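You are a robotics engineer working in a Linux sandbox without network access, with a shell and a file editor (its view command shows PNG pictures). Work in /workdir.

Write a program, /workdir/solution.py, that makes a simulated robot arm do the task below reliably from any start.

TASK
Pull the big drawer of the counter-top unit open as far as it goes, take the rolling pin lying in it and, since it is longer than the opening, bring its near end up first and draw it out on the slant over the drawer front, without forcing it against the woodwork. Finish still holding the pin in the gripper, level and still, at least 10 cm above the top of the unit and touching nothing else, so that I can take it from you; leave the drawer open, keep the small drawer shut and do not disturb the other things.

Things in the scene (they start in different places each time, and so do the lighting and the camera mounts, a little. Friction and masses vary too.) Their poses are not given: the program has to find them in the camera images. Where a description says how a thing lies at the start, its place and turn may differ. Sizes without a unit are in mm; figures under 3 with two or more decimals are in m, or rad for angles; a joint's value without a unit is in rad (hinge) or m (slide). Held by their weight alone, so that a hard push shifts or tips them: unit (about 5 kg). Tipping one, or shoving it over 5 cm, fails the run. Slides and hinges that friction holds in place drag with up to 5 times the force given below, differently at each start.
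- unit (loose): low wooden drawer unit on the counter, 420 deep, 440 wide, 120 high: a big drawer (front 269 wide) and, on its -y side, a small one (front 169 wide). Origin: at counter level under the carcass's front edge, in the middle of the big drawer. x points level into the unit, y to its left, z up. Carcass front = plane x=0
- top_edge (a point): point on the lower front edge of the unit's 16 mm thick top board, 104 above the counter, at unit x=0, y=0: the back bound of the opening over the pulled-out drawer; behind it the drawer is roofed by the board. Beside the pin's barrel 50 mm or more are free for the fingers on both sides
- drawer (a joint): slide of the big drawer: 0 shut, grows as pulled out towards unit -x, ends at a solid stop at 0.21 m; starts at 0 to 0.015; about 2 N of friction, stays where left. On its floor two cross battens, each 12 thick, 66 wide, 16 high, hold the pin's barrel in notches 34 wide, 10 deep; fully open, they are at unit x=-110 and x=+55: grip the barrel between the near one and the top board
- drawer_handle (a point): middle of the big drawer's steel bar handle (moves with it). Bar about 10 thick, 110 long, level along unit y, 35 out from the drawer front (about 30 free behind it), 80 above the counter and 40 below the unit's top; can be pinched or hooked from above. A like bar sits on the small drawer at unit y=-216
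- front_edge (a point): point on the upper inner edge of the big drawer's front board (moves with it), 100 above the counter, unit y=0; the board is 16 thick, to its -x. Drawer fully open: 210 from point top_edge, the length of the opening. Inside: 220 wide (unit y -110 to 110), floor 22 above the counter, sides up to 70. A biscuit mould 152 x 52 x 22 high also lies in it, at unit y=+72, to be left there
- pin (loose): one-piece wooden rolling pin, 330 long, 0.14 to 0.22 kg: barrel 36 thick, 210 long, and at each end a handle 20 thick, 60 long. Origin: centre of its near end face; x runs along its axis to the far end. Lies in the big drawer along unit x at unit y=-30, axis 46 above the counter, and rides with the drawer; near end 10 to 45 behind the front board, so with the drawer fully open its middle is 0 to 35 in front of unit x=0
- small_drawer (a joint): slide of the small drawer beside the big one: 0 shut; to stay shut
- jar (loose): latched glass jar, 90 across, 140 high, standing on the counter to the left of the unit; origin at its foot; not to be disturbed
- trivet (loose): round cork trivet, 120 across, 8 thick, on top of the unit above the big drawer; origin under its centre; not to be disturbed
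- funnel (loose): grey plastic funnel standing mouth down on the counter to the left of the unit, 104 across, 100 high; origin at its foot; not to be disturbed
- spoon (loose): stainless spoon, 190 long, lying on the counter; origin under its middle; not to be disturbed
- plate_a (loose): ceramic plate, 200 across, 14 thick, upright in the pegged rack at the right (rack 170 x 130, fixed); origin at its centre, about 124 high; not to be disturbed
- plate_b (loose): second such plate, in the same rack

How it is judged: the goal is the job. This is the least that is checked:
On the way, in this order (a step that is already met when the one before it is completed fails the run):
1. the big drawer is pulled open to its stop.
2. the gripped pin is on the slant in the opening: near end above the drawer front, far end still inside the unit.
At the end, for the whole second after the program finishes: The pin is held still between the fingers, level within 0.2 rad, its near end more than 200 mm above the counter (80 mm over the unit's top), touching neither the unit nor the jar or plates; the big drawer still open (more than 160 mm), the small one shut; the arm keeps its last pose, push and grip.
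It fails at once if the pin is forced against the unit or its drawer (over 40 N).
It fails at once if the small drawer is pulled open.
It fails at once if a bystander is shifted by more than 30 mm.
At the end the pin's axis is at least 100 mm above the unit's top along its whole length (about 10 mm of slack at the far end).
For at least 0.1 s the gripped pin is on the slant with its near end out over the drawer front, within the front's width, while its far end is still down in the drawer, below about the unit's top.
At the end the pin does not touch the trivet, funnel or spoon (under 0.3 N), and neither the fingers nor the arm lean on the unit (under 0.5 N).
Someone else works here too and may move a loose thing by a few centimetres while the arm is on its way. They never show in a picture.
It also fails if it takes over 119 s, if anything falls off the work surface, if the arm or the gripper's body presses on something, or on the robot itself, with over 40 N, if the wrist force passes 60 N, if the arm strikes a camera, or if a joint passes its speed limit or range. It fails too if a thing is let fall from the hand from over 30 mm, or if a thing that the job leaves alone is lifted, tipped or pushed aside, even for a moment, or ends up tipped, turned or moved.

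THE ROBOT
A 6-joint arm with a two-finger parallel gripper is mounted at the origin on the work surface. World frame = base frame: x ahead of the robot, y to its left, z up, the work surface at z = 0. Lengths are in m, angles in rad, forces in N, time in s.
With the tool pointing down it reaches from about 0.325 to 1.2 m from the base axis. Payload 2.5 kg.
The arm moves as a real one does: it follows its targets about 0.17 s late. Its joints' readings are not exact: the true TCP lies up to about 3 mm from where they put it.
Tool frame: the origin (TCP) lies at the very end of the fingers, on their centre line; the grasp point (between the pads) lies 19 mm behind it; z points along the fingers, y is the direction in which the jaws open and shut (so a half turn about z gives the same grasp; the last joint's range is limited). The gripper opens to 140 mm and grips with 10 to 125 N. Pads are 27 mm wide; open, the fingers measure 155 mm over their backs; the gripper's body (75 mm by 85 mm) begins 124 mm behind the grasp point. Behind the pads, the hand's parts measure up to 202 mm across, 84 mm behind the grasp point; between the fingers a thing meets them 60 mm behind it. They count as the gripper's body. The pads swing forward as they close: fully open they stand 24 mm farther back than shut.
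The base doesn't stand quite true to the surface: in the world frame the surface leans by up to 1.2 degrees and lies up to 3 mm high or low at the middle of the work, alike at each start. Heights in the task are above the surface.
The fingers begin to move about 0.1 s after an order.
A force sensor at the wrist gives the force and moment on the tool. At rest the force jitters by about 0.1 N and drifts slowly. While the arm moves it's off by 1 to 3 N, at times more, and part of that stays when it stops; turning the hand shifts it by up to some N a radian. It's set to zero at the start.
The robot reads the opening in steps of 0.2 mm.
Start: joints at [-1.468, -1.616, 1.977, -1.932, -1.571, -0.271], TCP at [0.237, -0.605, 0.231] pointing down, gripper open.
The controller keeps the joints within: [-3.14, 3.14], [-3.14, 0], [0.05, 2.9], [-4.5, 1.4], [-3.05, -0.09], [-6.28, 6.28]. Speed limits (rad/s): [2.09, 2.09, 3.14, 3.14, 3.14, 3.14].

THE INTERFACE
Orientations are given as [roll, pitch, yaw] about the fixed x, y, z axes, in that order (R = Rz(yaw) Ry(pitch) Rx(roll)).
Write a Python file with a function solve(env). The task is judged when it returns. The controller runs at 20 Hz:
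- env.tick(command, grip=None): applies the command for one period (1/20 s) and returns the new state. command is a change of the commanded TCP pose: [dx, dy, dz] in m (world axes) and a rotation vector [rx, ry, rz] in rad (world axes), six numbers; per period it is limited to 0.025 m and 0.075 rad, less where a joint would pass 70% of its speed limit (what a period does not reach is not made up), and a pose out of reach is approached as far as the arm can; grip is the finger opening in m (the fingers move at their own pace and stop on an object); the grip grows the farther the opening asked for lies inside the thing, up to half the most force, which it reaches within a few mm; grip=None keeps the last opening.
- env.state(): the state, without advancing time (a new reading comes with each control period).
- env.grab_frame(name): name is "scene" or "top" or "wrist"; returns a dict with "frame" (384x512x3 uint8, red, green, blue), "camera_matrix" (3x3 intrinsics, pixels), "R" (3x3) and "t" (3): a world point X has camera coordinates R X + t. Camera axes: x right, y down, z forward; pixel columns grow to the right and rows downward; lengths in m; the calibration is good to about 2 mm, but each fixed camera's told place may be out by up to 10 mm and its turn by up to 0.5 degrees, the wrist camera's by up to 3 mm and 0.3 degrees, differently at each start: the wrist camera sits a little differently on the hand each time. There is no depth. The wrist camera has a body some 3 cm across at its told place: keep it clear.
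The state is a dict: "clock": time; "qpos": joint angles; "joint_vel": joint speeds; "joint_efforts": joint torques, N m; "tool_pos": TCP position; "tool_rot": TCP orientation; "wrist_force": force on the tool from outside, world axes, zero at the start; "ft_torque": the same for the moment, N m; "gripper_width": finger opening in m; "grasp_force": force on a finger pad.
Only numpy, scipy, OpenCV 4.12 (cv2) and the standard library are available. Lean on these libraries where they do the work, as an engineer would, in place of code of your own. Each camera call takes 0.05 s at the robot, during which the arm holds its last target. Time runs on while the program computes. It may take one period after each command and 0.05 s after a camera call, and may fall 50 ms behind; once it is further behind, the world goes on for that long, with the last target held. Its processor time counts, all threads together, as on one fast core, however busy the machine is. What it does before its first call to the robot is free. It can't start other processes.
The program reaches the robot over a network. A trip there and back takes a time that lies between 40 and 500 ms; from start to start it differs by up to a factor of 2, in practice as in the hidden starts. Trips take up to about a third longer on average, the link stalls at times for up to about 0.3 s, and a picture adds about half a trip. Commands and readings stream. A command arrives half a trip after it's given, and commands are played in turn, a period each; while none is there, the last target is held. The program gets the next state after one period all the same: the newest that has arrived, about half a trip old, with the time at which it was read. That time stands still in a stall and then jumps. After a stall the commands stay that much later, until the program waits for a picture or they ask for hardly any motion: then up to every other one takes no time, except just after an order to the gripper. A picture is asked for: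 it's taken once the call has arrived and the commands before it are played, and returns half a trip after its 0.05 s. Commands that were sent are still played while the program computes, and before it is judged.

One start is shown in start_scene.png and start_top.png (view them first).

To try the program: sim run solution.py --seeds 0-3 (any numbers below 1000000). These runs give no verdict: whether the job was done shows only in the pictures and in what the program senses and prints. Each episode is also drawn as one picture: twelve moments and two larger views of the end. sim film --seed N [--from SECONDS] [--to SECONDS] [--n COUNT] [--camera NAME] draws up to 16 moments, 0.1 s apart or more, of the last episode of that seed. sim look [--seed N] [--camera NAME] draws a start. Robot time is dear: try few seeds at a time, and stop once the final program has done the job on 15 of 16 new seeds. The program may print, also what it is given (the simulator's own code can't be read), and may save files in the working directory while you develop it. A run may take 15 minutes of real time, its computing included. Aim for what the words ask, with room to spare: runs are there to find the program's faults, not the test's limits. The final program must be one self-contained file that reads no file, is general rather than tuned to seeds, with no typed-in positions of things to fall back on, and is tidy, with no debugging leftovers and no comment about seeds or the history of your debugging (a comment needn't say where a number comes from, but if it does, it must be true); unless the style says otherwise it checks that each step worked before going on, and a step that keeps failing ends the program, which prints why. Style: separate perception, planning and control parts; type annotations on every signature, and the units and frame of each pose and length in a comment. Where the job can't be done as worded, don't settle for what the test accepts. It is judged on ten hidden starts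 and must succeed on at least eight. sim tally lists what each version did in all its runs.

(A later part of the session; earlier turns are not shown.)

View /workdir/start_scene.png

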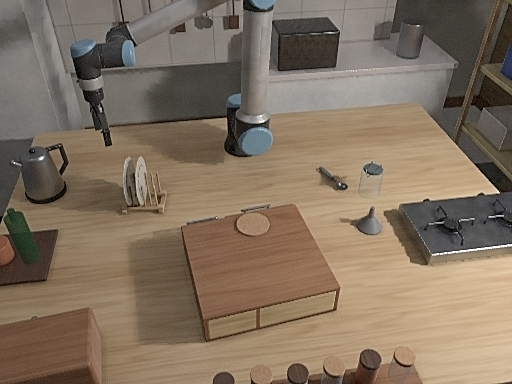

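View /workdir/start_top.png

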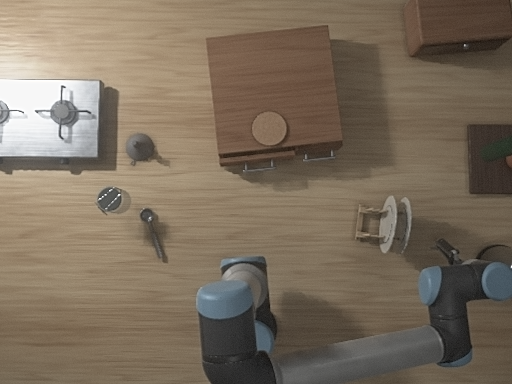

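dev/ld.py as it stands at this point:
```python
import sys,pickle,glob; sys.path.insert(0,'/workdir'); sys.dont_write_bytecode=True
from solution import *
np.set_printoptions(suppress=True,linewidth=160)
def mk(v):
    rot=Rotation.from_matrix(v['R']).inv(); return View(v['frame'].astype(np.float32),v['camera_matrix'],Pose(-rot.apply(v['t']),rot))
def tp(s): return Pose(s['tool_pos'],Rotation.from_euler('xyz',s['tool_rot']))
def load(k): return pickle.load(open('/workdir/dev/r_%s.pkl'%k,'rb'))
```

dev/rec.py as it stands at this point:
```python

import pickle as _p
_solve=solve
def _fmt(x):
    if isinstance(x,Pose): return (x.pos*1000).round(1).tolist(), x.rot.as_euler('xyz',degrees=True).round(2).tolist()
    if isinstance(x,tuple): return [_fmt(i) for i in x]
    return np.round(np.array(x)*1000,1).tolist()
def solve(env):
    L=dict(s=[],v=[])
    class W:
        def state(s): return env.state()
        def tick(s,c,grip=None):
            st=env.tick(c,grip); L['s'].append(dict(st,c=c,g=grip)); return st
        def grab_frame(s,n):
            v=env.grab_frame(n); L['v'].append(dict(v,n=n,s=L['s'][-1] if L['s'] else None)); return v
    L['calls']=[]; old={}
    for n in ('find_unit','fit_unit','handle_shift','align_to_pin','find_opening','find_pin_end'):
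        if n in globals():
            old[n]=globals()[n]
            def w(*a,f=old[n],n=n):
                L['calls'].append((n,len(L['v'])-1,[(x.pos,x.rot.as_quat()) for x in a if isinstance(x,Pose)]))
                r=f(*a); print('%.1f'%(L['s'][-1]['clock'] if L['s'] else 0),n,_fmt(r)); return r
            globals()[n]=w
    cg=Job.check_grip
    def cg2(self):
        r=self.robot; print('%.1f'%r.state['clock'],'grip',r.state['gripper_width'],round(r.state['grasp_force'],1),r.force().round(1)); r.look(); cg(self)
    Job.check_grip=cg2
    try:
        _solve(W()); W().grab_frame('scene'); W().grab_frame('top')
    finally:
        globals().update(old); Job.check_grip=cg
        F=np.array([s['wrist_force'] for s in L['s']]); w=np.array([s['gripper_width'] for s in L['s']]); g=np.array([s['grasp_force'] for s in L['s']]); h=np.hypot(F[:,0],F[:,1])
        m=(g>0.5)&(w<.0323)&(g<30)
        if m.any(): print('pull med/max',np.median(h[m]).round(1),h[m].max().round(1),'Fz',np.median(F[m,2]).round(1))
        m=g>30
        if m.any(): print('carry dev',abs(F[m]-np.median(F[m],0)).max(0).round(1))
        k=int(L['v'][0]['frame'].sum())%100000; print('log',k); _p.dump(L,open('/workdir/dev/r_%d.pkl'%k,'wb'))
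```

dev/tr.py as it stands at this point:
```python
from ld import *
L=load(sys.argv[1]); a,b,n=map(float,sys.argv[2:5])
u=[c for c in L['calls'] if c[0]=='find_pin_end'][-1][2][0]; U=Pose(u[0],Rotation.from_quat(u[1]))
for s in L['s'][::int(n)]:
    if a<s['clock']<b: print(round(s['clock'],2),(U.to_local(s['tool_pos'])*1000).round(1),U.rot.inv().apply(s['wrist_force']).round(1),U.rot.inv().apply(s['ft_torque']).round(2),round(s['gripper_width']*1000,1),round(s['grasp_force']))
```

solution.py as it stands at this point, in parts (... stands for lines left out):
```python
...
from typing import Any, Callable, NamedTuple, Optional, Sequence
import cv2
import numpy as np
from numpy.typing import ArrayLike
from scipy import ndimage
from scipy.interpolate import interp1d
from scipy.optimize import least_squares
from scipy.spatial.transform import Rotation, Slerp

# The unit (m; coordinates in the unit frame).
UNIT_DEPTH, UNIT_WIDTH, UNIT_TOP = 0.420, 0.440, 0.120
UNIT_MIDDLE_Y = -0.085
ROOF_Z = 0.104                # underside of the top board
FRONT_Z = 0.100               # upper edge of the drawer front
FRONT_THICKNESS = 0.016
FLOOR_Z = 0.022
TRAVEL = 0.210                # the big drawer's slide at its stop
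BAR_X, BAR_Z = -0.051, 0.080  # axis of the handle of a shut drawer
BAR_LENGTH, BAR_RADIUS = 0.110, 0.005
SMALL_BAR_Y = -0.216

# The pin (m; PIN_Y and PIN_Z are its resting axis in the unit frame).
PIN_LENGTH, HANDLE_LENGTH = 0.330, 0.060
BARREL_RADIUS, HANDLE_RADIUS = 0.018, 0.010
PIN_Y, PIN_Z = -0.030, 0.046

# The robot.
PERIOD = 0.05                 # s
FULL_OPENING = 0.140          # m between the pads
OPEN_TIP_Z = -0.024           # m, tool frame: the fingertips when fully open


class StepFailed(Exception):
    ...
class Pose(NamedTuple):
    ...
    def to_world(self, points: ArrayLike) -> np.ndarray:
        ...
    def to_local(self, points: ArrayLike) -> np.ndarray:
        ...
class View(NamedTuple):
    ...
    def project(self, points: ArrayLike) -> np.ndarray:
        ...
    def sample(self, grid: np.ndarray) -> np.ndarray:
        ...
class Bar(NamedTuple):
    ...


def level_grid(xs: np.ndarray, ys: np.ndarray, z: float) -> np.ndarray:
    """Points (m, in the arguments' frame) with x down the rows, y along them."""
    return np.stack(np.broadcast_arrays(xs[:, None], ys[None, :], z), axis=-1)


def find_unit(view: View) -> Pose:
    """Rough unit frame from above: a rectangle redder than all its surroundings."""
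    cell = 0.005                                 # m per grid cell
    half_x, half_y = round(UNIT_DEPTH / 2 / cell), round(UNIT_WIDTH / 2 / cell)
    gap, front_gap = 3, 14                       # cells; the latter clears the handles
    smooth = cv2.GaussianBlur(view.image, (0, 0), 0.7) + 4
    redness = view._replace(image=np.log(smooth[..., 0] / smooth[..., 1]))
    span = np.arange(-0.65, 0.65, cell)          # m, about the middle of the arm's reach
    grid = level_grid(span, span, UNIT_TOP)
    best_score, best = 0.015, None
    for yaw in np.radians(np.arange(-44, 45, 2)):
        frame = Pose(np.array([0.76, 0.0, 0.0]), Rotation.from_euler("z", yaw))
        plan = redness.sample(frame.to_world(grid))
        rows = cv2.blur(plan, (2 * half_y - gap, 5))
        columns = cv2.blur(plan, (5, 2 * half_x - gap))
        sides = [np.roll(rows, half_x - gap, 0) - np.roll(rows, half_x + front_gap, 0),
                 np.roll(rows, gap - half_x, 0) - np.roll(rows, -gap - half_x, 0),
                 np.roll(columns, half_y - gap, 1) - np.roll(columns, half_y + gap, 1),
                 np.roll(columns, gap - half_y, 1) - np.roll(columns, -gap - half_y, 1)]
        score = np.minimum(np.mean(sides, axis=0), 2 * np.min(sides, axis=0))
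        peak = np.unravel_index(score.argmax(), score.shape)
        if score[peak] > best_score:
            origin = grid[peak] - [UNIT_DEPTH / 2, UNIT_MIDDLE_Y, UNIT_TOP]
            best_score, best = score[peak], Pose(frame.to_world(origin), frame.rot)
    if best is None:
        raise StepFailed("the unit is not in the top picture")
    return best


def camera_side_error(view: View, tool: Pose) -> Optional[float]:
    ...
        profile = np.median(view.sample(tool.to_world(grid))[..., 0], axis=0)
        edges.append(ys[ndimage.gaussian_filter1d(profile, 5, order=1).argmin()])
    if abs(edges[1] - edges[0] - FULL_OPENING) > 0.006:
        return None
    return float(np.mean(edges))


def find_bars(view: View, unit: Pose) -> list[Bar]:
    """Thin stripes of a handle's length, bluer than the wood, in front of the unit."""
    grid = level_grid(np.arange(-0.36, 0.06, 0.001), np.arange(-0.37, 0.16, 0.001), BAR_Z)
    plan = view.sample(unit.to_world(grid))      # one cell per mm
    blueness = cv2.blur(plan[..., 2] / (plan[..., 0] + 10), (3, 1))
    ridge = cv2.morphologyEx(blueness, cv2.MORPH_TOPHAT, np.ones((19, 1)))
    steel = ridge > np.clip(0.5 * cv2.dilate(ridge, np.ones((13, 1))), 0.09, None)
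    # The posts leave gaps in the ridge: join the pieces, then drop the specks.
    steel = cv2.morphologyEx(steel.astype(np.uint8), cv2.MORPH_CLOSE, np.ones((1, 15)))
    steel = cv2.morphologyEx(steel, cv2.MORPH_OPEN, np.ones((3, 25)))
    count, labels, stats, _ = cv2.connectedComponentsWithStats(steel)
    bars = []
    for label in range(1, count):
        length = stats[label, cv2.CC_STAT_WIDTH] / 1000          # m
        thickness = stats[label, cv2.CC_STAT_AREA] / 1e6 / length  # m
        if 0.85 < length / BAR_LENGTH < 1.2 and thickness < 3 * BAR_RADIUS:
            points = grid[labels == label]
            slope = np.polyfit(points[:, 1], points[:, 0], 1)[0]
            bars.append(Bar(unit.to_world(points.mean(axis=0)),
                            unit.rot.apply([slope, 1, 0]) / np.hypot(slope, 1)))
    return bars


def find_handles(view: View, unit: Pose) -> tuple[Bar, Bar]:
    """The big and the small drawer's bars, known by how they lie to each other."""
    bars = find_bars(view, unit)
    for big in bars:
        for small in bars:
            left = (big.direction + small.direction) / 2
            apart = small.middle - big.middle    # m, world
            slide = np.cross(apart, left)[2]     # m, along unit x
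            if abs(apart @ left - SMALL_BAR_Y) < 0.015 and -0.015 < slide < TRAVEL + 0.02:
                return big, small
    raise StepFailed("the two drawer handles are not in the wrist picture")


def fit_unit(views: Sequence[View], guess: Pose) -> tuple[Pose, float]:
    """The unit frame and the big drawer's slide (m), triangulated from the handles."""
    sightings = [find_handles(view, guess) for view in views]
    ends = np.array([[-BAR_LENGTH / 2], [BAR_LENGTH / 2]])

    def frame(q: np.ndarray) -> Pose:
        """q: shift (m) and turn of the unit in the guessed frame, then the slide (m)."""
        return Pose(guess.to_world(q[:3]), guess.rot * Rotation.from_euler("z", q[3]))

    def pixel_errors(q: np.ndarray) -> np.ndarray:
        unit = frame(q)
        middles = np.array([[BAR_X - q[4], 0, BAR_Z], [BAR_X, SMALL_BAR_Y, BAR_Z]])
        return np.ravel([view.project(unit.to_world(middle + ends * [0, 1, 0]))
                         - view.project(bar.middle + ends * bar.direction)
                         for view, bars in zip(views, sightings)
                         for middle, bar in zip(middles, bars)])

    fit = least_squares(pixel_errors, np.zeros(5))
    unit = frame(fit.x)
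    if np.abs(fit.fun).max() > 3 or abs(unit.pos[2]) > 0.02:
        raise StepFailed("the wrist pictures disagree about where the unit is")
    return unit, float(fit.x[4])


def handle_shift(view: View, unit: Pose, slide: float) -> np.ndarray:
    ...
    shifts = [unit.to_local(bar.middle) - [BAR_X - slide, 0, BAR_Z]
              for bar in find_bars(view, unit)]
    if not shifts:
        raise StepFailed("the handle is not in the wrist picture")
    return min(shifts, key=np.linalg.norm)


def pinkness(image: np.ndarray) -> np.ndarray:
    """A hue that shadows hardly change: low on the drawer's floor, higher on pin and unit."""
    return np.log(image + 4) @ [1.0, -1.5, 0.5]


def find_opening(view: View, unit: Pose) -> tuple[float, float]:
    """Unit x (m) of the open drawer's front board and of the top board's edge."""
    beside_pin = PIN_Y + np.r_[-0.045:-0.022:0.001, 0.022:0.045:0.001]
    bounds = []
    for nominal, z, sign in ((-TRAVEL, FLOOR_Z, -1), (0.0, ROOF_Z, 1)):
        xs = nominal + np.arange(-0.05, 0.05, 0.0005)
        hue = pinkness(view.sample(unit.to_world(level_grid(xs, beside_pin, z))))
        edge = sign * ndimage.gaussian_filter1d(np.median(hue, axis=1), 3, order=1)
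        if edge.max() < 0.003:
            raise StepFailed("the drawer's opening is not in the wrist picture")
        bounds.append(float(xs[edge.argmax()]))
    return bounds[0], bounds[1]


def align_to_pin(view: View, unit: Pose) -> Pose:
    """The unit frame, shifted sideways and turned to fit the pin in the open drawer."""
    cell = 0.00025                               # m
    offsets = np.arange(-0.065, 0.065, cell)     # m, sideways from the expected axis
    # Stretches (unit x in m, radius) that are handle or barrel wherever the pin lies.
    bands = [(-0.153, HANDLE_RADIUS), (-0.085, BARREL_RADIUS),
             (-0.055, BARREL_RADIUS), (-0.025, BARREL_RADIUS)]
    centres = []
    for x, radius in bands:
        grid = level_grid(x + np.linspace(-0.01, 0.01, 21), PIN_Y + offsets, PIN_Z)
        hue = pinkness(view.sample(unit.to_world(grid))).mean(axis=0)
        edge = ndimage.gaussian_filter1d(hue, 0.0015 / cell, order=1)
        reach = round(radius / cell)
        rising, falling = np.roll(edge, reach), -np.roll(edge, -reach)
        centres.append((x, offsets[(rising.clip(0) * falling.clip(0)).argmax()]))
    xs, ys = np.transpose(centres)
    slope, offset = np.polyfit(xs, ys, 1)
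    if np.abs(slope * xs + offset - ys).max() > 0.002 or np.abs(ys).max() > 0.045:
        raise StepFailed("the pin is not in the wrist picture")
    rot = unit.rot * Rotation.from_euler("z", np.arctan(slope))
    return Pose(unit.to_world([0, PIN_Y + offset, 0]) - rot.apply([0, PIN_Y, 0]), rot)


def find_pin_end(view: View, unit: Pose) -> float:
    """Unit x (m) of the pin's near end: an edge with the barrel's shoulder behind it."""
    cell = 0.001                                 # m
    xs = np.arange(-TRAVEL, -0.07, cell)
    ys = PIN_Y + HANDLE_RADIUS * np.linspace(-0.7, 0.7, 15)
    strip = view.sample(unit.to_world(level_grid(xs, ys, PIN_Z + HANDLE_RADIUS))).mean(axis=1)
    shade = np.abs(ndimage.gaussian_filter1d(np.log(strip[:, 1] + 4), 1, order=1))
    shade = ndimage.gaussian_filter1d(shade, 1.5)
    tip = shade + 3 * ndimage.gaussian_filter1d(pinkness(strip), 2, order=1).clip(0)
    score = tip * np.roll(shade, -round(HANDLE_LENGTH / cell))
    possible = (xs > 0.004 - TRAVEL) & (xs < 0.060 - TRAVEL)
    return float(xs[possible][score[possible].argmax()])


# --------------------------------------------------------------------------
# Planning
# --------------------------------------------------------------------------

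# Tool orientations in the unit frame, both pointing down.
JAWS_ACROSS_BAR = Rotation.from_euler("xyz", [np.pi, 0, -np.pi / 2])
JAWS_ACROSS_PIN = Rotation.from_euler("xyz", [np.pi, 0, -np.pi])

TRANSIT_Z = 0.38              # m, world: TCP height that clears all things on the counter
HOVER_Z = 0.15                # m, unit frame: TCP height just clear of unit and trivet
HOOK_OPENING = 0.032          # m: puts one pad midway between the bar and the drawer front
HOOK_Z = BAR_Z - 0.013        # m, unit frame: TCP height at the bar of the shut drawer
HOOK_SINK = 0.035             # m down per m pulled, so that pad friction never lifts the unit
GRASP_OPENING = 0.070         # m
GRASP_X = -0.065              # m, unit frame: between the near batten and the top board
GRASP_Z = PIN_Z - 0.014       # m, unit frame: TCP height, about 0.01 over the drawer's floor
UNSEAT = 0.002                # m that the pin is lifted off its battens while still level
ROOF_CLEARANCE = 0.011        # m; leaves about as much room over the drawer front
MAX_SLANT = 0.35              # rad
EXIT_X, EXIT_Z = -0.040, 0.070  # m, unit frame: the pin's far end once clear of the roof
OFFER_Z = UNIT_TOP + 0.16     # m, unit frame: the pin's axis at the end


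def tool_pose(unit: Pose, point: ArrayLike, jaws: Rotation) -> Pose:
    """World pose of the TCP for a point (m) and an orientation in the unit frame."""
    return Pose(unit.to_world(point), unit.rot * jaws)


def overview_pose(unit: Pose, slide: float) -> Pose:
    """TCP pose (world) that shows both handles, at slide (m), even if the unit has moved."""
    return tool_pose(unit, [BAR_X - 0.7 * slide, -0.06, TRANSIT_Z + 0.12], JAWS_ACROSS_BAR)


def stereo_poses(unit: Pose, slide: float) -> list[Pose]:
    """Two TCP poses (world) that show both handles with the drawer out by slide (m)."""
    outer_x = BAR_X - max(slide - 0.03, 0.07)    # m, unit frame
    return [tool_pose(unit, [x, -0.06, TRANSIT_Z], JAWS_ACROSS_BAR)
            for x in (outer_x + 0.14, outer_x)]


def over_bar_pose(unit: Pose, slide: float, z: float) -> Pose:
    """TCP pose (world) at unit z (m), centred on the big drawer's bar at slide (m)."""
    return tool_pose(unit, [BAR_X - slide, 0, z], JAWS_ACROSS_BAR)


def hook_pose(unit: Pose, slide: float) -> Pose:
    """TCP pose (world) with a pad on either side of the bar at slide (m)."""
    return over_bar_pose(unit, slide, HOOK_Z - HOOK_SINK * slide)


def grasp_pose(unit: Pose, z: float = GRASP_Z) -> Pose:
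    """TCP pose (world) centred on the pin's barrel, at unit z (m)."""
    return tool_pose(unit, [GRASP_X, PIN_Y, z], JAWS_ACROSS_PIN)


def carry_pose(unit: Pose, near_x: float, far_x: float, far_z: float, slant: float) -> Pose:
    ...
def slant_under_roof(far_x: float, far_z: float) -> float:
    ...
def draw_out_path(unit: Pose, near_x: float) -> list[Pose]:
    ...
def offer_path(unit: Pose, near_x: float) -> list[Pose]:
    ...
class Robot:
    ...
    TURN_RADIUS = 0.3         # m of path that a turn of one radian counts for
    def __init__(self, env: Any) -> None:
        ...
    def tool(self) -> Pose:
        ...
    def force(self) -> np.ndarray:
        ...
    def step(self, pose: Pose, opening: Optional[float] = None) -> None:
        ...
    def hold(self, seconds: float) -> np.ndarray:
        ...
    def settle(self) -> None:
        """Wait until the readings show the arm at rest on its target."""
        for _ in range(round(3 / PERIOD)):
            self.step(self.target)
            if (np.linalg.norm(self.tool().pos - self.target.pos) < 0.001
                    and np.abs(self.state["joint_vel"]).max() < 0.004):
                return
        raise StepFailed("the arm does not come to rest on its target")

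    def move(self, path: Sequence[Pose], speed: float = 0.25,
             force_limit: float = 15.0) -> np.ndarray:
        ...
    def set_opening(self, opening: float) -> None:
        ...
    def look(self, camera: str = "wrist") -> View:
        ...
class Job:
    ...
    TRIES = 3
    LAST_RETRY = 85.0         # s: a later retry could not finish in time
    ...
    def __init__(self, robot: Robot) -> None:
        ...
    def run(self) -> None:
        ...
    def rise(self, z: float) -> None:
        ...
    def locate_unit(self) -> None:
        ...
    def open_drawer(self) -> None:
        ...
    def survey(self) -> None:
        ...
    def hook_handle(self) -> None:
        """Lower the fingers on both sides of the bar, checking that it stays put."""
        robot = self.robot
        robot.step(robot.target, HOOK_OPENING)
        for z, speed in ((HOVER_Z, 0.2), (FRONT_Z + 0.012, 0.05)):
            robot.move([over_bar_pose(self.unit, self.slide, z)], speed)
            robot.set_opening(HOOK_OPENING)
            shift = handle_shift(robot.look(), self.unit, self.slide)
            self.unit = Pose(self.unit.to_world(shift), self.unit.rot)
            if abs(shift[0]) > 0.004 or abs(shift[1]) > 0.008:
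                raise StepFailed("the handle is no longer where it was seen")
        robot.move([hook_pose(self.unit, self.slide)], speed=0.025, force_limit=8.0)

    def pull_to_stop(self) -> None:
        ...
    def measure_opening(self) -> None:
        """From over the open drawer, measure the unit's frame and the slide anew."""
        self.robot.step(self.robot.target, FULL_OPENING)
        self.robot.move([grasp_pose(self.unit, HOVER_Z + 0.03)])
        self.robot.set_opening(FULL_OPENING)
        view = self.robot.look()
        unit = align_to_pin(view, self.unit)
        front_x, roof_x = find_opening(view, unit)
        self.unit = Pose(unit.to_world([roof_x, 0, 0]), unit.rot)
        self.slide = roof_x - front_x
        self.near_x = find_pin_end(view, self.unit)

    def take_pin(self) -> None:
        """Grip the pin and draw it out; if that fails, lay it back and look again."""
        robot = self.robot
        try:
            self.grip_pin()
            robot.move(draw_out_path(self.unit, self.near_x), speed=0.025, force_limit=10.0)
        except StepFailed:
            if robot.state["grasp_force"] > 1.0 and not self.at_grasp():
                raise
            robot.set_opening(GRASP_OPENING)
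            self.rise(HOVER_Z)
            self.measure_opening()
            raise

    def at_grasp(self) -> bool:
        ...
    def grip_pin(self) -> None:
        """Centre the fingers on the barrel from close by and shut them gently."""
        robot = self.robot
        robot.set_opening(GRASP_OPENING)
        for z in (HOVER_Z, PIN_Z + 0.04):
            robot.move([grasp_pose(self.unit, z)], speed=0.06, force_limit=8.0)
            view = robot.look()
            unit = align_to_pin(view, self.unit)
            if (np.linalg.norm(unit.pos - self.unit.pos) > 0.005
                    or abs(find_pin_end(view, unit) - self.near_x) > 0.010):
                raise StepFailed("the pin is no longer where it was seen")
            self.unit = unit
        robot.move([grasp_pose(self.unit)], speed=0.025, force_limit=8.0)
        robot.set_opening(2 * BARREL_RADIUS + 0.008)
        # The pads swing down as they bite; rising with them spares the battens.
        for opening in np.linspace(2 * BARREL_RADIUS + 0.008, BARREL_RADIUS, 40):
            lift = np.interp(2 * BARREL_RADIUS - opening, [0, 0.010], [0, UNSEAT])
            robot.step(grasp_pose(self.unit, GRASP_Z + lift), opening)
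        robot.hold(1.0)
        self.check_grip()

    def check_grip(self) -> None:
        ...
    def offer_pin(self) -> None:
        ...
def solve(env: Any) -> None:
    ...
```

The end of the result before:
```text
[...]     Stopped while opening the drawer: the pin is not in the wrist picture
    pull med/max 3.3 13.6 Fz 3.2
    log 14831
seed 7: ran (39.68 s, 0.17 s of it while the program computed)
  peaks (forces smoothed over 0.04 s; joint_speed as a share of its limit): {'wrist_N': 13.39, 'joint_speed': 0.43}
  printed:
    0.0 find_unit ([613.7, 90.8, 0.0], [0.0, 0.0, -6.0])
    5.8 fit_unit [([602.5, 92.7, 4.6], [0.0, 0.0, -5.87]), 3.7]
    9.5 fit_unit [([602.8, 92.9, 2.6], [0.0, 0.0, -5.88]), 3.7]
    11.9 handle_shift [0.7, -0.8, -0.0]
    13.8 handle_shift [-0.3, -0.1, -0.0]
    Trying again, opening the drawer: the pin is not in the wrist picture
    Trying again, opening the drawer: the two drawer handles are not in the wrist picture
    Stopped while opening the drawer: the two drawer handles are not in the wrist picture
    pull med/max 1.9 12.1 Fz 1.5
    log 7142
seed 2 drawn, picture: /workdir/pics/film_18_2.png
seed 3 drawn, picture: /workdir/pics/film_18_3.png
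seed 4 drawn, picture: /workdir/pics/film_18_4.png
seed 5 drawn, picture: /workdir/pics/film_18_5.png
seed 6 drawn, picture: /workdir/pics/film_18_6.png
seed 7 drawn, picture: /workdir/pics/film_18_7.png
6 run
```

```bash
cd /workdir/dev; cat > t4.py <<'E'
from ld import *
I=[];P=[]
for k,i in ((87181,1),(7142,-1),(98833,12),(46848,11),(68320,6),(14831,6),(7142,6),(98833,11)):
    v=load(k)['v'][i]; I.append(v['frame'][...,::-1])
    if len(I)>2:
        t=tp(v['s']); r=t.rot*JAWS_ACROSS_PIN.inv(); u=Pose((t.pos-r.apply([GRASP_X,PIN_Y,0]))*[1,1,0],r)
        p=mk(v).sample(u.to_world(level_grid(np.arange(-.25,.03,.0007),PIN_Y+np.arange(170)*.0007-.06,PIN_Z))); m=pinkness(p)
        P+=[p[...,::-1],np.dstack([np.clip((m-np.median(m))*1200+60,0,255)]*3)]
P=np.hstack(P); P=np.pad(P,((0,0),(0,2048-P.shape[1]),(0,0)))
cv2.imwrite('m.png',np.vstack([np.hstack(I[:4]),np.hstack(I[4:]),P]).astype(np.uint8))
E
python3 t4.py; python3 tr.py 98833 16 28 6
```

View /workdir/dev/m.png

```text
16.02 [-57.5   3.6  74.6] [ 0.2 -0.4 -0.4] [-0.   -0.01  0.  ] 32.0 0
16.32 [-57.7   3.6  74.6] [ 0.3 -0.4 -0.4] [-0.01 -0.02  0.  ] 32.0 0
16.62 [-60.1   3.6  74.5] [-0.2 -0.  -0.3] [-0.01 -0.01  0.  ] 32.0 0
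16.92 [-65.6   3.4  74.3] [-0.3  0.6 -0.2] [ 0. -0.  0.] 32.0 0
17.23 [-73.9   3.2  74.3] [ 7.7  0.5 -3.5] [ 0.2  -2.41 -0.  ] 32.0 3
17.52 [-84.7   3.   74.1] [ 7.1  1.6 -0.7] [ 0.52 -2.47  0.01] 32.0 4
17.82 [-98.7   2.6  74. ] [6.6 3.5 4.3] [ 0.96 -2.53  0.04] 32.0 4
18.12 [-114.4    2.1   73.7] [6.9 1.6 7.5] [ 0.85 -2.6   0.03] 32.0 4
18.43 [-131.8    1.6   73.1] [6.7 0.9 6.9] [ 0.37 -2.59  0.01] 32.0 4
18.73 [-150.2    1.1   72.5] [7.3 0.8 6.7] [ 0.18 -2.58 -0.  ] 32.0 4
19.02 [-168.5    0.7   71.9] [6.8 0.1 7.6] [ 0.03 -2.59 -0.01] 32.0 4
19.32 [-187.8    0.3   71.2] [ 7.2 -0.6  7.8] [-0.04 -2.59 -0.01] 32.0 4
19.62 [-205.2   -0.1   70.6] [ 7.2 -0.7  7.7] [-0.07 -2.58 -0.01] 32.0 4
19.92 [-221.9   -0.4   70. ] [ 6.1 -0.6  8.4] [-0.08 -2.57 -0.01] 32.0 4
20.23 [-237.2   -0.8   69.4] [ 6.4 -0.1  7.1] [-0.09 -2.5  -0.02] 32.0 3
20.52 [-249.7   -1.    69. ] [ 7.1 -0.6  7.8] [-0.11 -2.55 -0.01] 32.0 4
20.82 [-259.6   -1.2   68.6] [ 6.6 -0.7  7.5] [-0.12 -2.54 -0.02] 32.0 4
21.12 [-266.5   -1.4   68.3] [ 7.  -0.3  7.3] [-0.15 -2.56 -0.02] 32.0 4
21.43 [-270.1   -1.4   68.2] [ 6.7 -1.   7.8] [-0.22 -2.42 -0.02] 32.0 3
21.73 [-270.9   -1.5   68.2] [ 7.  -0.8  8.1] [-0.15 -2.49 -0.01] 32.0 3
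22.02 [-271.    -1.5   68.2] [ 6.9 -0.8  8. ] [-0.15 -2.5  -0.02] 32.0 3
22.32 [-271.    -1.5   68.2] [ 7.  -0.8  8.1] [-0.15 -2.49 -0.02] 32.0 3
22.62 [-271.    -1.5   68.2] [ 7.  -0.7  7.9] [-0.16 -2.49 -0.01] 32.0 3
22.93 [-271.    -1.5   68.2] [ 7.1 -0.8  8.1] [-0.16 -2.49 -0.02] 32.0 3
23.23 [-271.    -1.5   68.2] [ 7.1 -0.8  8.1] [-0.16 -2.5  -0.01] 32.0 3
23.52 [-271.    -1.5   68.2] [ 7.1 -0.7  8. ] [-0.16 -2.49 -0.01] 32.0 3
23.82 [-271.    -1.5   68.2] [ 7.1 -0.7  8.1] [-0.15 -2.49 -0.01] 32.0 3
24.12 [-271.    -1.5   68.2] [ 7.  -0.7  8.1] [-0.16 -2.49 -0.02] 32.0 3
24.43 [-271.    -1.5   68.2] [ 6.9 -0.8  8.1] [-0.15 -2.49 -0.01] 32.0 3
24.73 [-272.1   -0.7   70.8] [ 6.7 -0.9 -8.4] [-0.16 -2.22 -0.02] 32.0 3
25.02 [-271.8   -1.1   88. ] [0.4 0.3 1.1] [-0.01 -0.02  0.  ] 32.0 0
25.32 [-272.    -0.9   71.8] [ 2.5 -0.2  2.2] [ 0.01 -0.83 -0.  ] 32.0 1
25.62 [-272.    -0.9   68. ] [ 2.  -0.2  1.7] [ 0.03 -0.71 -0.  ] 32.0 1
25.93 [-271.9   -0.9   67.8] [ 1.9 -0.1  1.6] [ 0.03 -0.67 -0.01] 32.0 1
26.23 [-272.3   -0.5   73.6] [ 6.7  0.  -8. ] [ 0.04 -2.2  -0.02] 32.0 3
26.52 [-272.2   -0.8  104.3] [-1.  -0.6 -1.3] [-0. -0. -0.] 32.0 0
26.82 [-271.9   -1.1  156.2] [ 1.  -0.4 -0.4] [-0.01 -0.   -0.  ] 32.0 0
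27.12 [-271.7   -1.2  224.8] [-0.2 -0.3 -0.8] [-0.01 -0.   -0.  ] 32.0 0
27.43 [-271.8   -1.1  292. ] [-0.2  0.2 -1.1] [-0.01 -0.    0.  ] 32.0 0
27.73 [-272.   -1.  347.] [ 0.9 -1.2  1.5] [-0.01 -0.   -0.  ] 32.0 0
```

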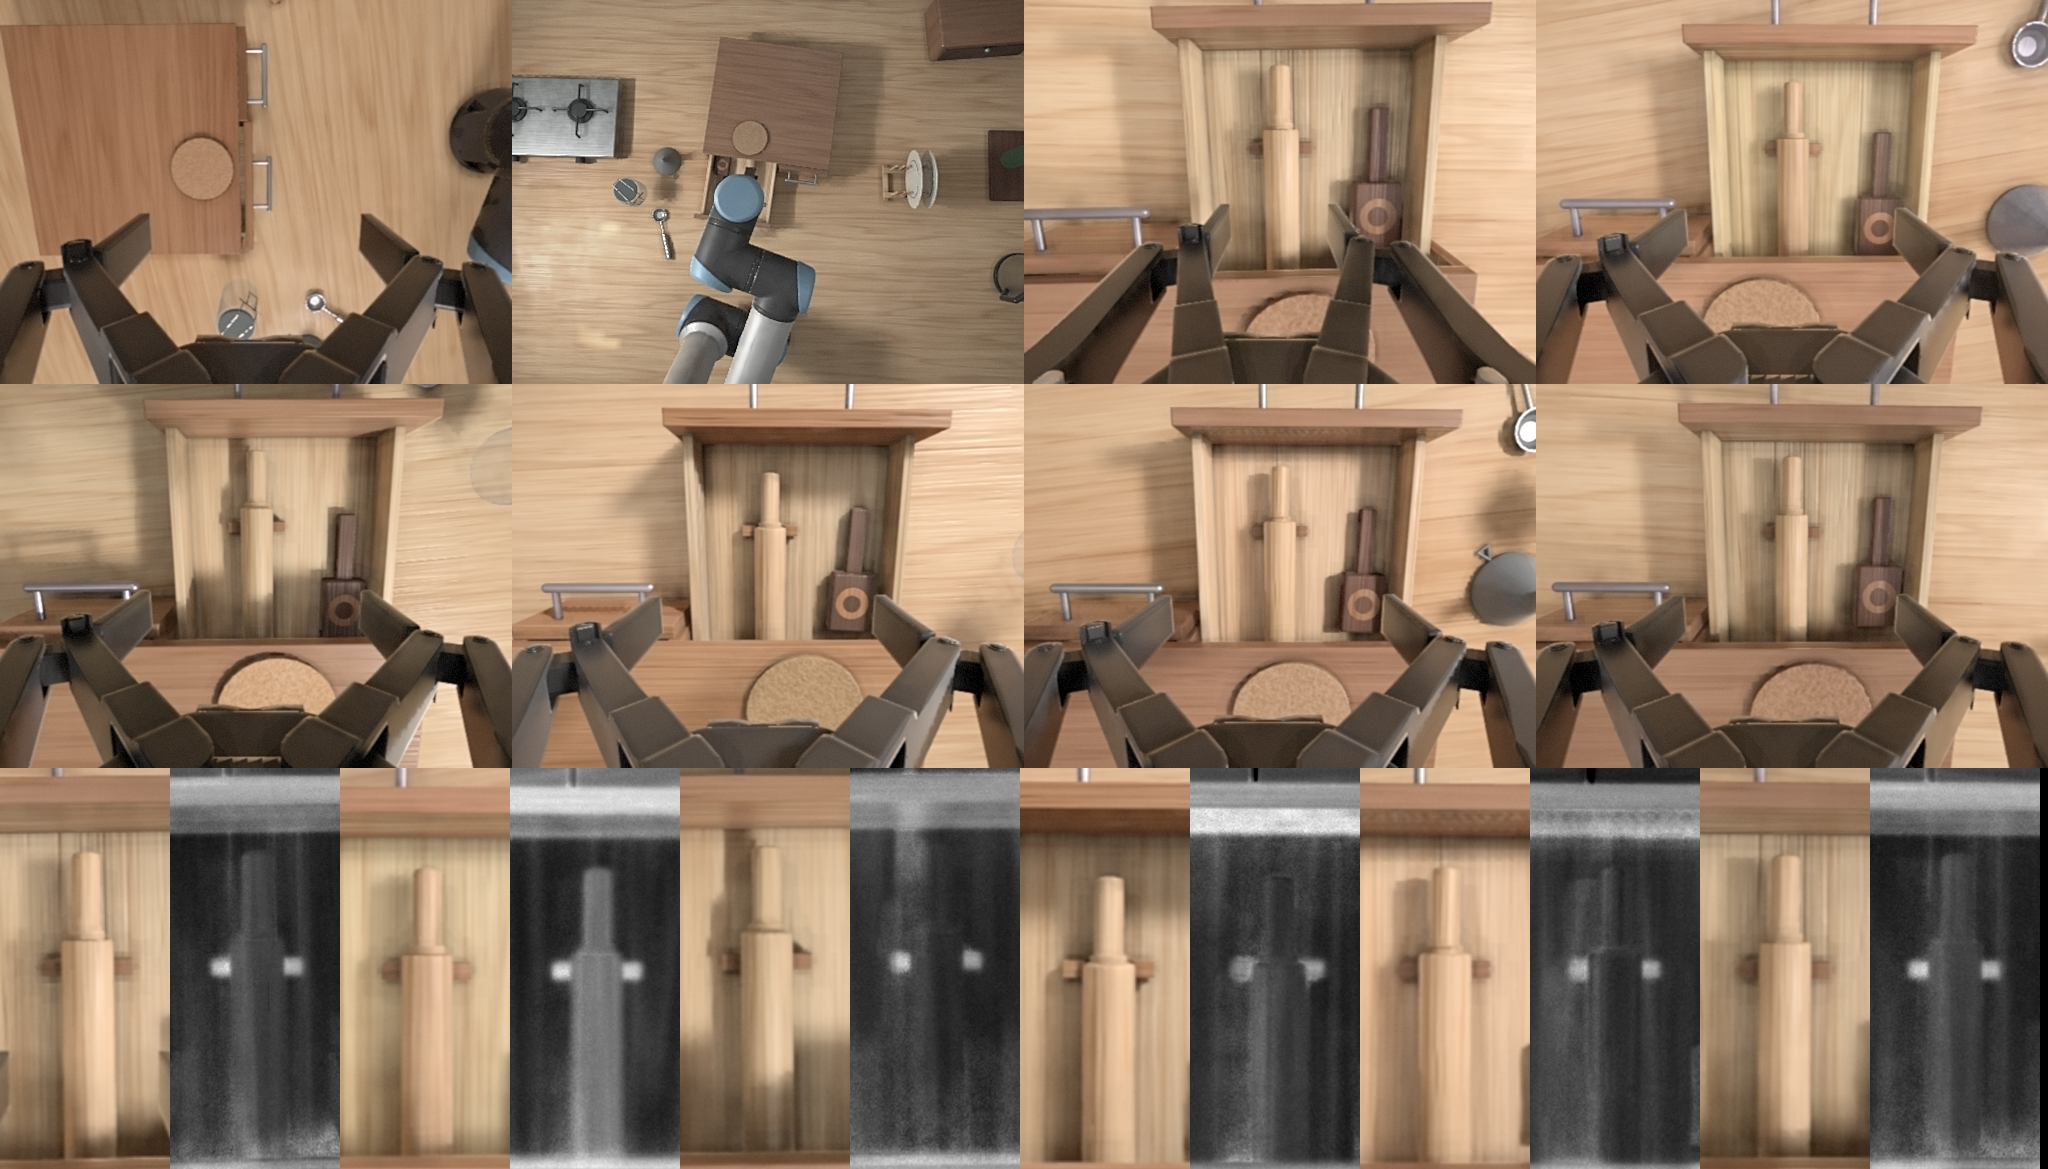

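```bash
cd /workdir; cat > dev/ed2.py <<'EOF'
s=open('solution.py').read()
def rep(a,b):
    global s
    assert s.count(a)==1,a
    s=s.replace(a,b)
def span(a,b,t):
    global s
    i=s.index(a); j=s.index(b,i); s=s[:i]+t+s[j:]
span('def find_bars','def find_handles','''def find_bars(view: View, unit: Pose) -> list[Bar]:
    """Thin stripes of a handle's length that are bluer than the wood, clearest first."""
    grid = level_grid(np.arange(-0.36, 0.06, 0.001), np.arange(-0.40, 0.19, 0.001), BAR_Z)
    plan = view.sample(unit.to_world(grid))      # one cell per mm
    blueness = cv2.blur(plan[..., 2] / (plan[..., 0] + 10), (5, 3))
    ridge = blueness - np.maximum(np.roll(blueness, 11, 0), np.roll(blueness, -11, 0))
    piece = cv2.blur(ridge.clip(0), (37, 3))     # a third of a bar
    thirds = [np.roll(piece, shift, 1) for shift in (-37, 0, 37)]
    beyond = np.maximum(np.roll(piece, -82, 1), np.roll(piece, 82, 1))
    score = np.minimum(np.mean(thirds, axis=0), 2 * np.min(thirds, axis=0)) - beyond
    peaks = np.argwhere((score > 0.025) & (score == ndimage.maximum_filter(score, (25, 111))))
    bars = []
    for row, column in sorted(peaks, key=lambda peak: -score[tuple(peak)]):
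        window = np.s_[max(row - 10, 0):row + 11, max(column - 70, 0):column + 71]
        # Measured against the outer side only, where there are no posts.
        contrast = (blueness - np.roll(blueness, 11, 0))[window]
        weights = np.clip(4 * contrast / np.median(contrast.max(axis=0)) - 1.5, 0, 1).ravel()
        points = grid[window].reshape(-1, 3)
        slope = np.polyfit(points[:, 1], points[:, 0], 1, w=np.sqrt(weights))[0]
        bars.append(Bar(unit.to_world(np.average(points, axis=0, weights=weights)),
                        unit.rot.apply([slope, 1, 0]) / np.hypot(slope, 1)))
    return bars


''')
rep("sorted(peaks, key=lambda peak: -score[tuple(peak)])","peaks[np.argsort(-score[tuple(peaks.T)])]")
span('def pinkness','# ------','''def pinkness(image: np.ndarray) -> np.ndarray:
    """A hue that shadows hardly change: highest on the unit's boards and battens."""
    return np.log(image + 4) @ [1.0, -1.5, 0.5]


def find_board_edge(view: View, unit: Pose, point: np.ndarray, inward: np.ndarray,
                    reach: float) -> np.ndarray:
    """A board's edge (m, world) within reach (m) of a point (m, unit frame).

    inward is the level direction (unit frame) in which the board lies from its edge.
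    """
    cell = 0.00025                               # m
    line = point + np.outer(np.arange(-reach, reach, cell), inward)
    along = np.outer(np.linspace(-0.005, 0.005, 11), np.cross(inward, [0, 0, 1]))
    colours = view.sample(unit.to_world(line + along[:, None])).mean(axis=0)
    reddening = ndimage.gaussian_filter1d(pinkness(colours), 0.002 / cell, order=1)
    sharpness = ndimage.gaussian_filter1d(colours, 0.0007 / cell, axis=0, order=1)
    return unit.to_world(line[(reddening ** 3 * np.linalg.norm(sharpness, axis=1)).argmax()])


def fit_open_drawer(view: View, unit: Pose) -> tuple[Pose, float]:
    """The unit frame and the slide (m), from the outlines of drawer front and top board."""
    def outline(slide: float) -> np.ndarray:
        """Rows of an edge point (m) and the direction into its board, unit frame."""
        return np.array(
            [[-slide - FRONT_THICKNESS, y, FRONT_Z, 1, 0, 0]
             for y in (-0.11, -0.09, -0.07, -0.01, 0.01, 0.07, 0.09, 0.11)]
            + [[0, y, ROOF_Z, 1, 0, 0] for y in np.linspace(-0.10, 0.03, 8)]
            + [[-slide - FRONT_THICKNESS / 2, side * FRONT_WIDTH / 2, FRONT_Z, 0, -side, 0]
               for side in (-1, 1)])

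    def misfits(q: np.ndarray, guess: Pose, seen: np.ndarray) -> np.ndarray:
        """Gaps (m) between the outline and the lines of sight to points (m, world)."""
        frame, model = nudged(guess, q[:3], q[3]), outline(q[4])
        eye = frame.to_local(view.camera.pos)
        rays = frame.to_local(seen) - eye
        hits = eye + rays * (model[:, 2:3] - eye[2]) / rays[:, 2:]
        return np.sum((hits - model[:, :3]) * model[:, 3:], axis=1)

    def search(guess: Pose, model: np.ndarray, reach: float) -> np.ndarray:
        """The edges (m, world) within reach (m) of the outline's points."""
        return np.array([find_board_edge(view, guess, row[:3], row[3:], reach) for row in model])

    # The long edges go first: the front's short ends show only from the right x.
    gaps = misfits(np.r_[0, 0, 0, 0, TRAVEL], unit, search(unit, outline(TRAVEL), 0.05))
    front_gap, roof_gap = np.median(gaps[:8]), np.median(gaps[8:16])
    unit, slide = nudged(unit, [roof_gap, 0, 0]), TRAVEL + roof_gap - front_gap
    for reach in (0.045, 0.005):
        seen = search(unit, outline(slide), reach)
        fit = least_squares(misfits, np.r_[0, 0, 0, 0, slide], args=(unit, seen),
                            loss="soft_l1", f_scale=0.0005)
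        unit, slide = nudged(unit, fit.x[:3], fit.x[3]), float(fit.x[4])
    if np.quantile(np.abs(fit.fun), 0.75) > 0.0015 or abs(unit.pos[2]) > MAX_UNEVENNESS:
        raise StepFailed("the open drawer is not in the wrist picture")
    return unit, slide


def batten_shift(view: View, unit: Pose) -> np.ndarray:
    """How far (m, unit frame) the near batten's two ends are from where they should be."""
    span = np.arange(-0.07, 0.07, 0.0005)        # m; two cells per mm
    hue = pinkness(view.sample(unit.to_world(level_grid(BATTEN_X + span, PIN_Y + span, BATTEN_Z))))
    patch = cv2.blur(hue, (29, 23))
    spot = (patch - np.maximum(np.roll(patch, 30, 0), np.roll(patch, -30, 0))).clip(0)
    score = np.sqrt(np.roll(spot, 51, 1) * np.roll(spot, -51, 1))
    if score.max() < 0.01:
        raise StepFailed("the pin's batten is not in the wrist picture")
    row, column = np.unravel_index(score.argmax(), score.shape)
    return np.array([span[row], span[column], 0.0])


def find_pin(view: View, unit: Pose) -> tuple[float, float]:
    """Unit x and y (m) of the pin's near end, from its outline in light and shade."""
    cell = 0.0005                                # m
    handle, barrel, neck = (round(size / cell)
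                            for size in (HANDLE_RADIUS, BARREL_RADIUS, HANDLE_LENGTH))
    sides, ends = np.zeros((2, 2 * neck + 40, 2 * barrel + 1), np.float32)
    sides[:neck, [barrel - handle, barrel + handle]] = sides[neck:, [0, -1]] = 1
    ends[0, barrel - handle:barrel + handle + 1] = ends[neck] = 1
    xs = np.arange(0.003 - TRAVEL, -0.012, cell)
    ys = PIN_Y + cell * np.arange(-barrel - 12, barrel + 13)
    shade = np.log(view.sample(unit.to_world(level_grid(xs, ys, PIN_Z)))[..., 1] + 4)
    scores = []
    for template, order in ((sides, (0, 1)), (ends, (1, 0))):
        edges = np.sqrt(np.abs(ndimage.gaussian_filter(shade, 1.5, order=order)))
        scores.append(cv2.matchTemplate(edges, template / template.sum(), cv2.TM_CCORR))
    axis_ys = ys[barrel:-barrel]
    score = np.minimum(np.sum(scores, axis=0), np.abs(axis_ys - PIN_Y) < NOTCH_PLAY)
    row, column = np.unravel_index(score.argmax(), score.shape)
    if scores[1][row, column] < 1.5 * np.median(scores[1]):
        raise StepFailed("the pin is not in its notches")
    return float(xs[row]), float(axis_ys[column])


''')
rep('''def find_unit(''','''def nudged(frame: Pose, shift: ArrayLike, turn: float = 0.0) -> Pose:
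    """A frame shifted (m, in its own axes) and turned about its own z."""
    return Pose(frame.to_world(shift), frame.rot * Rotation.from_euler("z", turn))


def find_unit(''')
span('    def frame(q','        middles =','''    def pixel_errors(q: np.ndarray) -> np.ndarray:
        """q: shift (m) and turn of the unit in the guessed frame, then the slide (m)."""
        unit = nudged(guess, q[:3], q[3])
''')
rep("unit = frame(fit.x)","unit = nudged(guess, fit.x[:3], fit.x[3])")
rep("abs(unit.pos[2]) > 0.02","abs(unit.pos[2]) > MAX_UNEVENNESS")
rep("FRONT_THICKNESS = 0.016\nFLOOR_Z = 0.022\n","FRONT_WIDTH, FRONT_THICKNESS = 0.269, 0.016\nBATTEN_X, BATTEN_Z = -0.110, 0.038  # top of the near batten, drawer open\n")
rep("SMALL_BAR_Y = -0.216\n","SMALL_BAR_Y = -0.216\nMAX_UNEVENNESS = 0.025        # how far from world z = 0 its foot can plausibly appear\n")
rep("PIN_Y, PIN_Z = -0.030, 0.046\n","PIN_Y, PIN_Z = -0.030, 0.046\nNOTCH_PLAY = 0.0022           # how far to the side of its batten's middle it can appear\n")
rep("Pose(self.unit.to_world(shift), self.unit.rot)","nudged(self.unit, shift)")
rep('''def grasp_pose(''','''def over_drawer_pose(unit: Pose) -> Pose:
    """TCP pose (world) that shows the whole opening of the pulled-out drawer."""
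    return tool_pose(unit, [-0.085, PIN_Y, HOVER_Z + 0.05], JAWS_ACROSS_PIN)


def grasp_pose(''')
span('        self.robot.move([grasp_pose(self.unit, HOVER_Z + 0.03)])','    def take_pin','''        self.robot.move([over_drawer_pose(self.unit)])
        self.robot.set_opening(FULL_OPENING)
        self.unit, self.slide = fit_open_drawer(self.robot.look(), self.unit)

''')
span('            unit = align_to_pin(view, self.unit)','        robot.move([grasp_pose(self.unit)]','''            shift = batten_shift(view, self.unit)
            if np.linalg.norm(shift) > 0.008:
                raise StepFailed("the drawer is no longer where it was seen")
            unit = nudged(self.unit, [0, shift[1], 0])
            self.near_x, pin_y = find_pin(view, unit)
            self.unit = nudged(unit, [0, pin_y - PIN_Y, 0])
''')
rep("self.target.pos) < 0.001","self.target.pos) < 0.004")
rep("at rest on its target.\"\"\"","at rest on its target, give or take its flex.\"\"\"")
open('solution.py','w').write(s)
EOF
python3 dev/ed2.py; sed -i "s/'align_to_pin','find_opening','find_pin_end'/'fit_open_drawer','batten_shift','find_pin'/" dev/rec.py; sed -i "s/=='find_pin_end'/.startswith('find_pin')/" dev/tr.py
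cd dev; cat > t5.py <<'E'
from ld import *
import time
f=lambda u,s:'%s %.2f slide %.1f'%((u.pos*1e3).round(1),u.rot.as_euler('xyz',degrees=True)[2],s*1e3)
for fn in sorted(glob.glob('r_*.pkl')):
    L=load(fn[2:-4]); print(fn); U=find_unit(mk(L['v'][0])); prev=None; sl=0; n=0
    for v in L['v'][1:]:
        if v['n']!='wrist': continue
        t=tp(v['s']); V=mk(v); w=v['s']['gripper_width']; y=(U.rot.inv()*t.rot).as_euler('xyz')[2]
        if t.pos[1]<-.5: continue
        try:
            if abs(y+1.57)<.3:
                if t.pos[2]>.45: U,sl=fit_unit([V],U); print('  over  ',f(U,sl),len(find_bars(V,U)))
                elif t.pos[2]>.3:
                    if prev is None: prev=V
                    else: p=prev; prev=None; U,sl=fit_unit([p,V],U); print('  stereo',f(U,sl))
                else: print('     shift',(handle_shift(V,U,sl)*1e3).round(1))
            elif w>.139:
                if n>3: continue
                t0=time.process_time(); U,sl=fit_open_drawer(V,U); print('  open  ',f(U,sl),'t %.2f'%(time.process_time()-t0))
            elif w>.06 and n<=3:
                n+=1; b=batten_shift(V,U); print('     batten',(b*1e3).round(1),'pin',np.round(np.array(find_pin(V,nudged(U,[0,b[1],0])))*1e3,1))
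            if w>.139 and abs(y+1.57)>.3:
                b=batten_shift(V,U); print('     (batten',(b*1e3).round(1),'pin',np.round(np.array(find_pin(V,nudged(U,[0,b[1],0])))*1e3,1))
        except StepFailed as e: print('  FAIL',t.pos.round(2),e)
E
python3 t5.py
```

```text
r_14831.pkl
  over   [634.1  38.2   6.2] -2.68 slide 15.6 5
  stereo [633.5  37.9   4. ] -2.49 slide 14.2
     shift [ 0.1  0.  -0. ]
     shift [-0.  -0.2 -0. ]
  FAIL [0.57 0.01 0.19] the open drawer is not in the wrist picture
  over   [632.1  42.6   1.3] -2.05 slide 208.6 3
  FAIL [ 0.4  -0.01  0.38] the wrist pictures disagree about where the unit is
     shift [ 0.8 -1.4 -0. ]
     shift [ 0.6 -0.5 -0. ]
  FAIL [0.57 0.01 0.18] the open drawer is not in the wrist picture
  over   [633.4  41.7   0.4] -2.34 slide 210.2 2
  FAIL [ 0.4  -0.01  0.38] the wrist pictures disagree about where the unit is
     shift [ 0.7 -1.7 -0. ]
     shift [ 0.7 -1.1 -0. ]
  FAIL [0.57 0.01 0.18] the open drawer is not in the wrist picture
r_25598.pkl
  stereo [637.6 -11.9  -1.2] -10.76 slide 12.3
     shift [-0.4 -0.6 -0. ]
     shift [-0.5 -0.4 -0. ]
  FAIL [ 0.57 -0.03  0.18] the open drawer is not in the wrist picture
     batten [ 1.5 -2.   0. ] pin [-172.5  -29.5]
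     batten [ 1.  -1.5  0. ] pin [-172.5  -29.5]
r_34995.pkl
  stereo [562.3 -77.8   4.2] -10.95 slide 2.6
     shift [ 1.2 -0.4 -0. ]
     shift [ 1.5 -0.4 -0. ]
  open   [568.5 -75.4  -4.4] -10.95 slide 211.6 t 0.06
     (batten [-1.5 -4.   0. ] pin [-183.5  -30. ]
     batten [-1.5 -4.   0. ] pin [-183.5  -30. ]
     batten [-1.5 -4.   0. ] pin [-183.5  -29.5]
r_46848.pkl
  over   [649.1 113.5  -2.2] -9.53 slide 9.7 3
  stereo [650.  114.6  -2.8] -9.57 slide 9.9
     shift [ 0.1  0.2 -0. ]
     shift [ 0.2  1.1 -0. ]
  over   [648.9 116.3  -7.4] -9.30 slide 205.8 2
  FAIL [0.42 0.09 0.37] the wrist pictures disagree about where the unit is
     shift [ 1.5 -0.2 -0. ]
     shift [ 1.7  0.3 -0. ]
  open   [650.8 118.6  -8.5] -9.65 slide 207.4 t 0.04
     (batten [ 3.5 -4.   0. ] pin [-178.5  -29.5]
     batten [ 3.5 -4.   0. ] pin [-178.5  -29. ]
     batten [ 3.5 -3.5  0. ] pin [-180.   -29.5]
r_68320.pkl
  over   [678.5 167.4  -2.1] -5.40 slide 1.8 4
  stereo [678.4 168.   -5.5] -5.32 slide 1.2
     shift [-0.4 -0.1 -0. ]
     shift [-0.3  1.4 -0. ]
  open   [676.3 176.9  -5.7] -5.14 slide 210.0 t 0.04
     (batten [-0.5 -4.5  0. ] pin [-191.  -30.]
  over   [679.7 166.2  -5.6] -5.59 slide 213.4 4
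  stereo [676.4 168.7  -5.8] -4.63 slide 209.9
     shift [ 0.3  0.9 -0. ]
     shift [ 0.5  1.5 -0. ]
  open   [676.3 177.8  -7.7] -5.11 slide 211.3 t 0.06
     (batten [-1.5 -5.5  0. ] pin [-191.5  -30. ]
  over   [678.3 167.3  -8.4] -5.18 slide 212.9 6
  stereo [675.8 168.4  -7. ] -4.58 slide 210.2
     shift [ 0.6  2.2 -0. ]
     shift [ 0.7  1.7 -0. ]
  open   [675.5 177.8  -7.5] -5.08 slide 211.1 t 0.04
     (batten [-1.5 -6.   0. ] pin [-191.   -29.5]
r_7142.pkl
  over   [603.4  92.5   7.2] -6.09 slide 4.7 4
  stereo [603.8  92.6   2. ] -6.04 slide 4.2
     shift [ 0.5 -0.4 -0. ]
     shift [ 0.7  0.4 -0. ]
  open   [606.5  94.2  -4.6] -6.27 slide 211.9 t 0.05
     (batten [-1. -4.  0.] pin [-183.  -30.]
  over   [603.3  96.6  -5.5] -5.51 slide 210.1 2
  over   [603.4  96.7  -6. ] -5.50 slide 210.2 2
r_75440.pkl
  stereo [625.8 165.6  -0.9] 10.37 slide 4.6
     shift [ 0.2 -0.4 -0. ]
     shift [ 0.   0.1 -0. ]
  stereo [623.8 164.7  -1.7] 10.67 slide 209.0
  open   [622.  170.8  -4.3] 11.13 slide 206.6 t 0.06
     (batten [ 0.  -6.5  0. ] pin [-187.5  -30. ]
  open   [622.5 167.7  -4.3] 10.36 slide 209.3 t 0.05
     (batten [ 1. -5.  0.] pin [-187.   -29.5]
     batten [ 1. -5.  0.] pin [-187.   -29.5]
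     batten [ 0.5 -4.5  0. ] pin [-187.  -30.]
r_87181.pkl
  over   [574.2   7.2   8.4] -9.90 slide 10.5 3
  over   [574.3   6.7   9.6] -9.91 slide 10.6 4
  over   [574.1   7.4  10.6] -9.81 slide 10.1 4
r_98833.pkl
  over   [650.7 -52.8  -7.2] 2.37 slide 0.4 2
  stereo [653.7 -54.3   2.3] 1.79 slide 1.6
     shift [-0.4 -2.1 -0. ]
     shift [-0.3 -1.2 -0. ]
  over   [648.8 -50.4  -1.3] 2.90 slide 202.2 3
  FAIL [ 0.43 -0.12  0.36] the wrist pictures disagree about where the unit is
     shift [ 1.2 -1.3 -0. ]
     shift [ 1.  -1.5 -0. ]
  open   [654.6 -52.8  -2.5] 1.52 slide 207.9 t 0.05
     (batten [ 3. -4.  0.] pin [-186.5  -29.5]
     batten [ 3.  -3.5  0. ] pin [-186.5  -29.5]
  open   [655.7 -52.6  -2.1] 1.58 slide 208.8 t 0.05
     (batten [ 2. -4.  0.] pin [-188.   -29.5]
     batten [ 1.5 -3.5  0. ] pin [-187.5  -30. ]
     batten [ 1.5 -3.5  0. ] pin [-189.   -29.5]
  open   [655.4 -53.1  -2.4] 1.43 slide 208.7 t 0.04
     (batten [ 2.5 -3.5  0. ] pin [-187.5  -30. ]
     batten [ 2.  -3.5  0. ] pin [-187.   -29.5]
```

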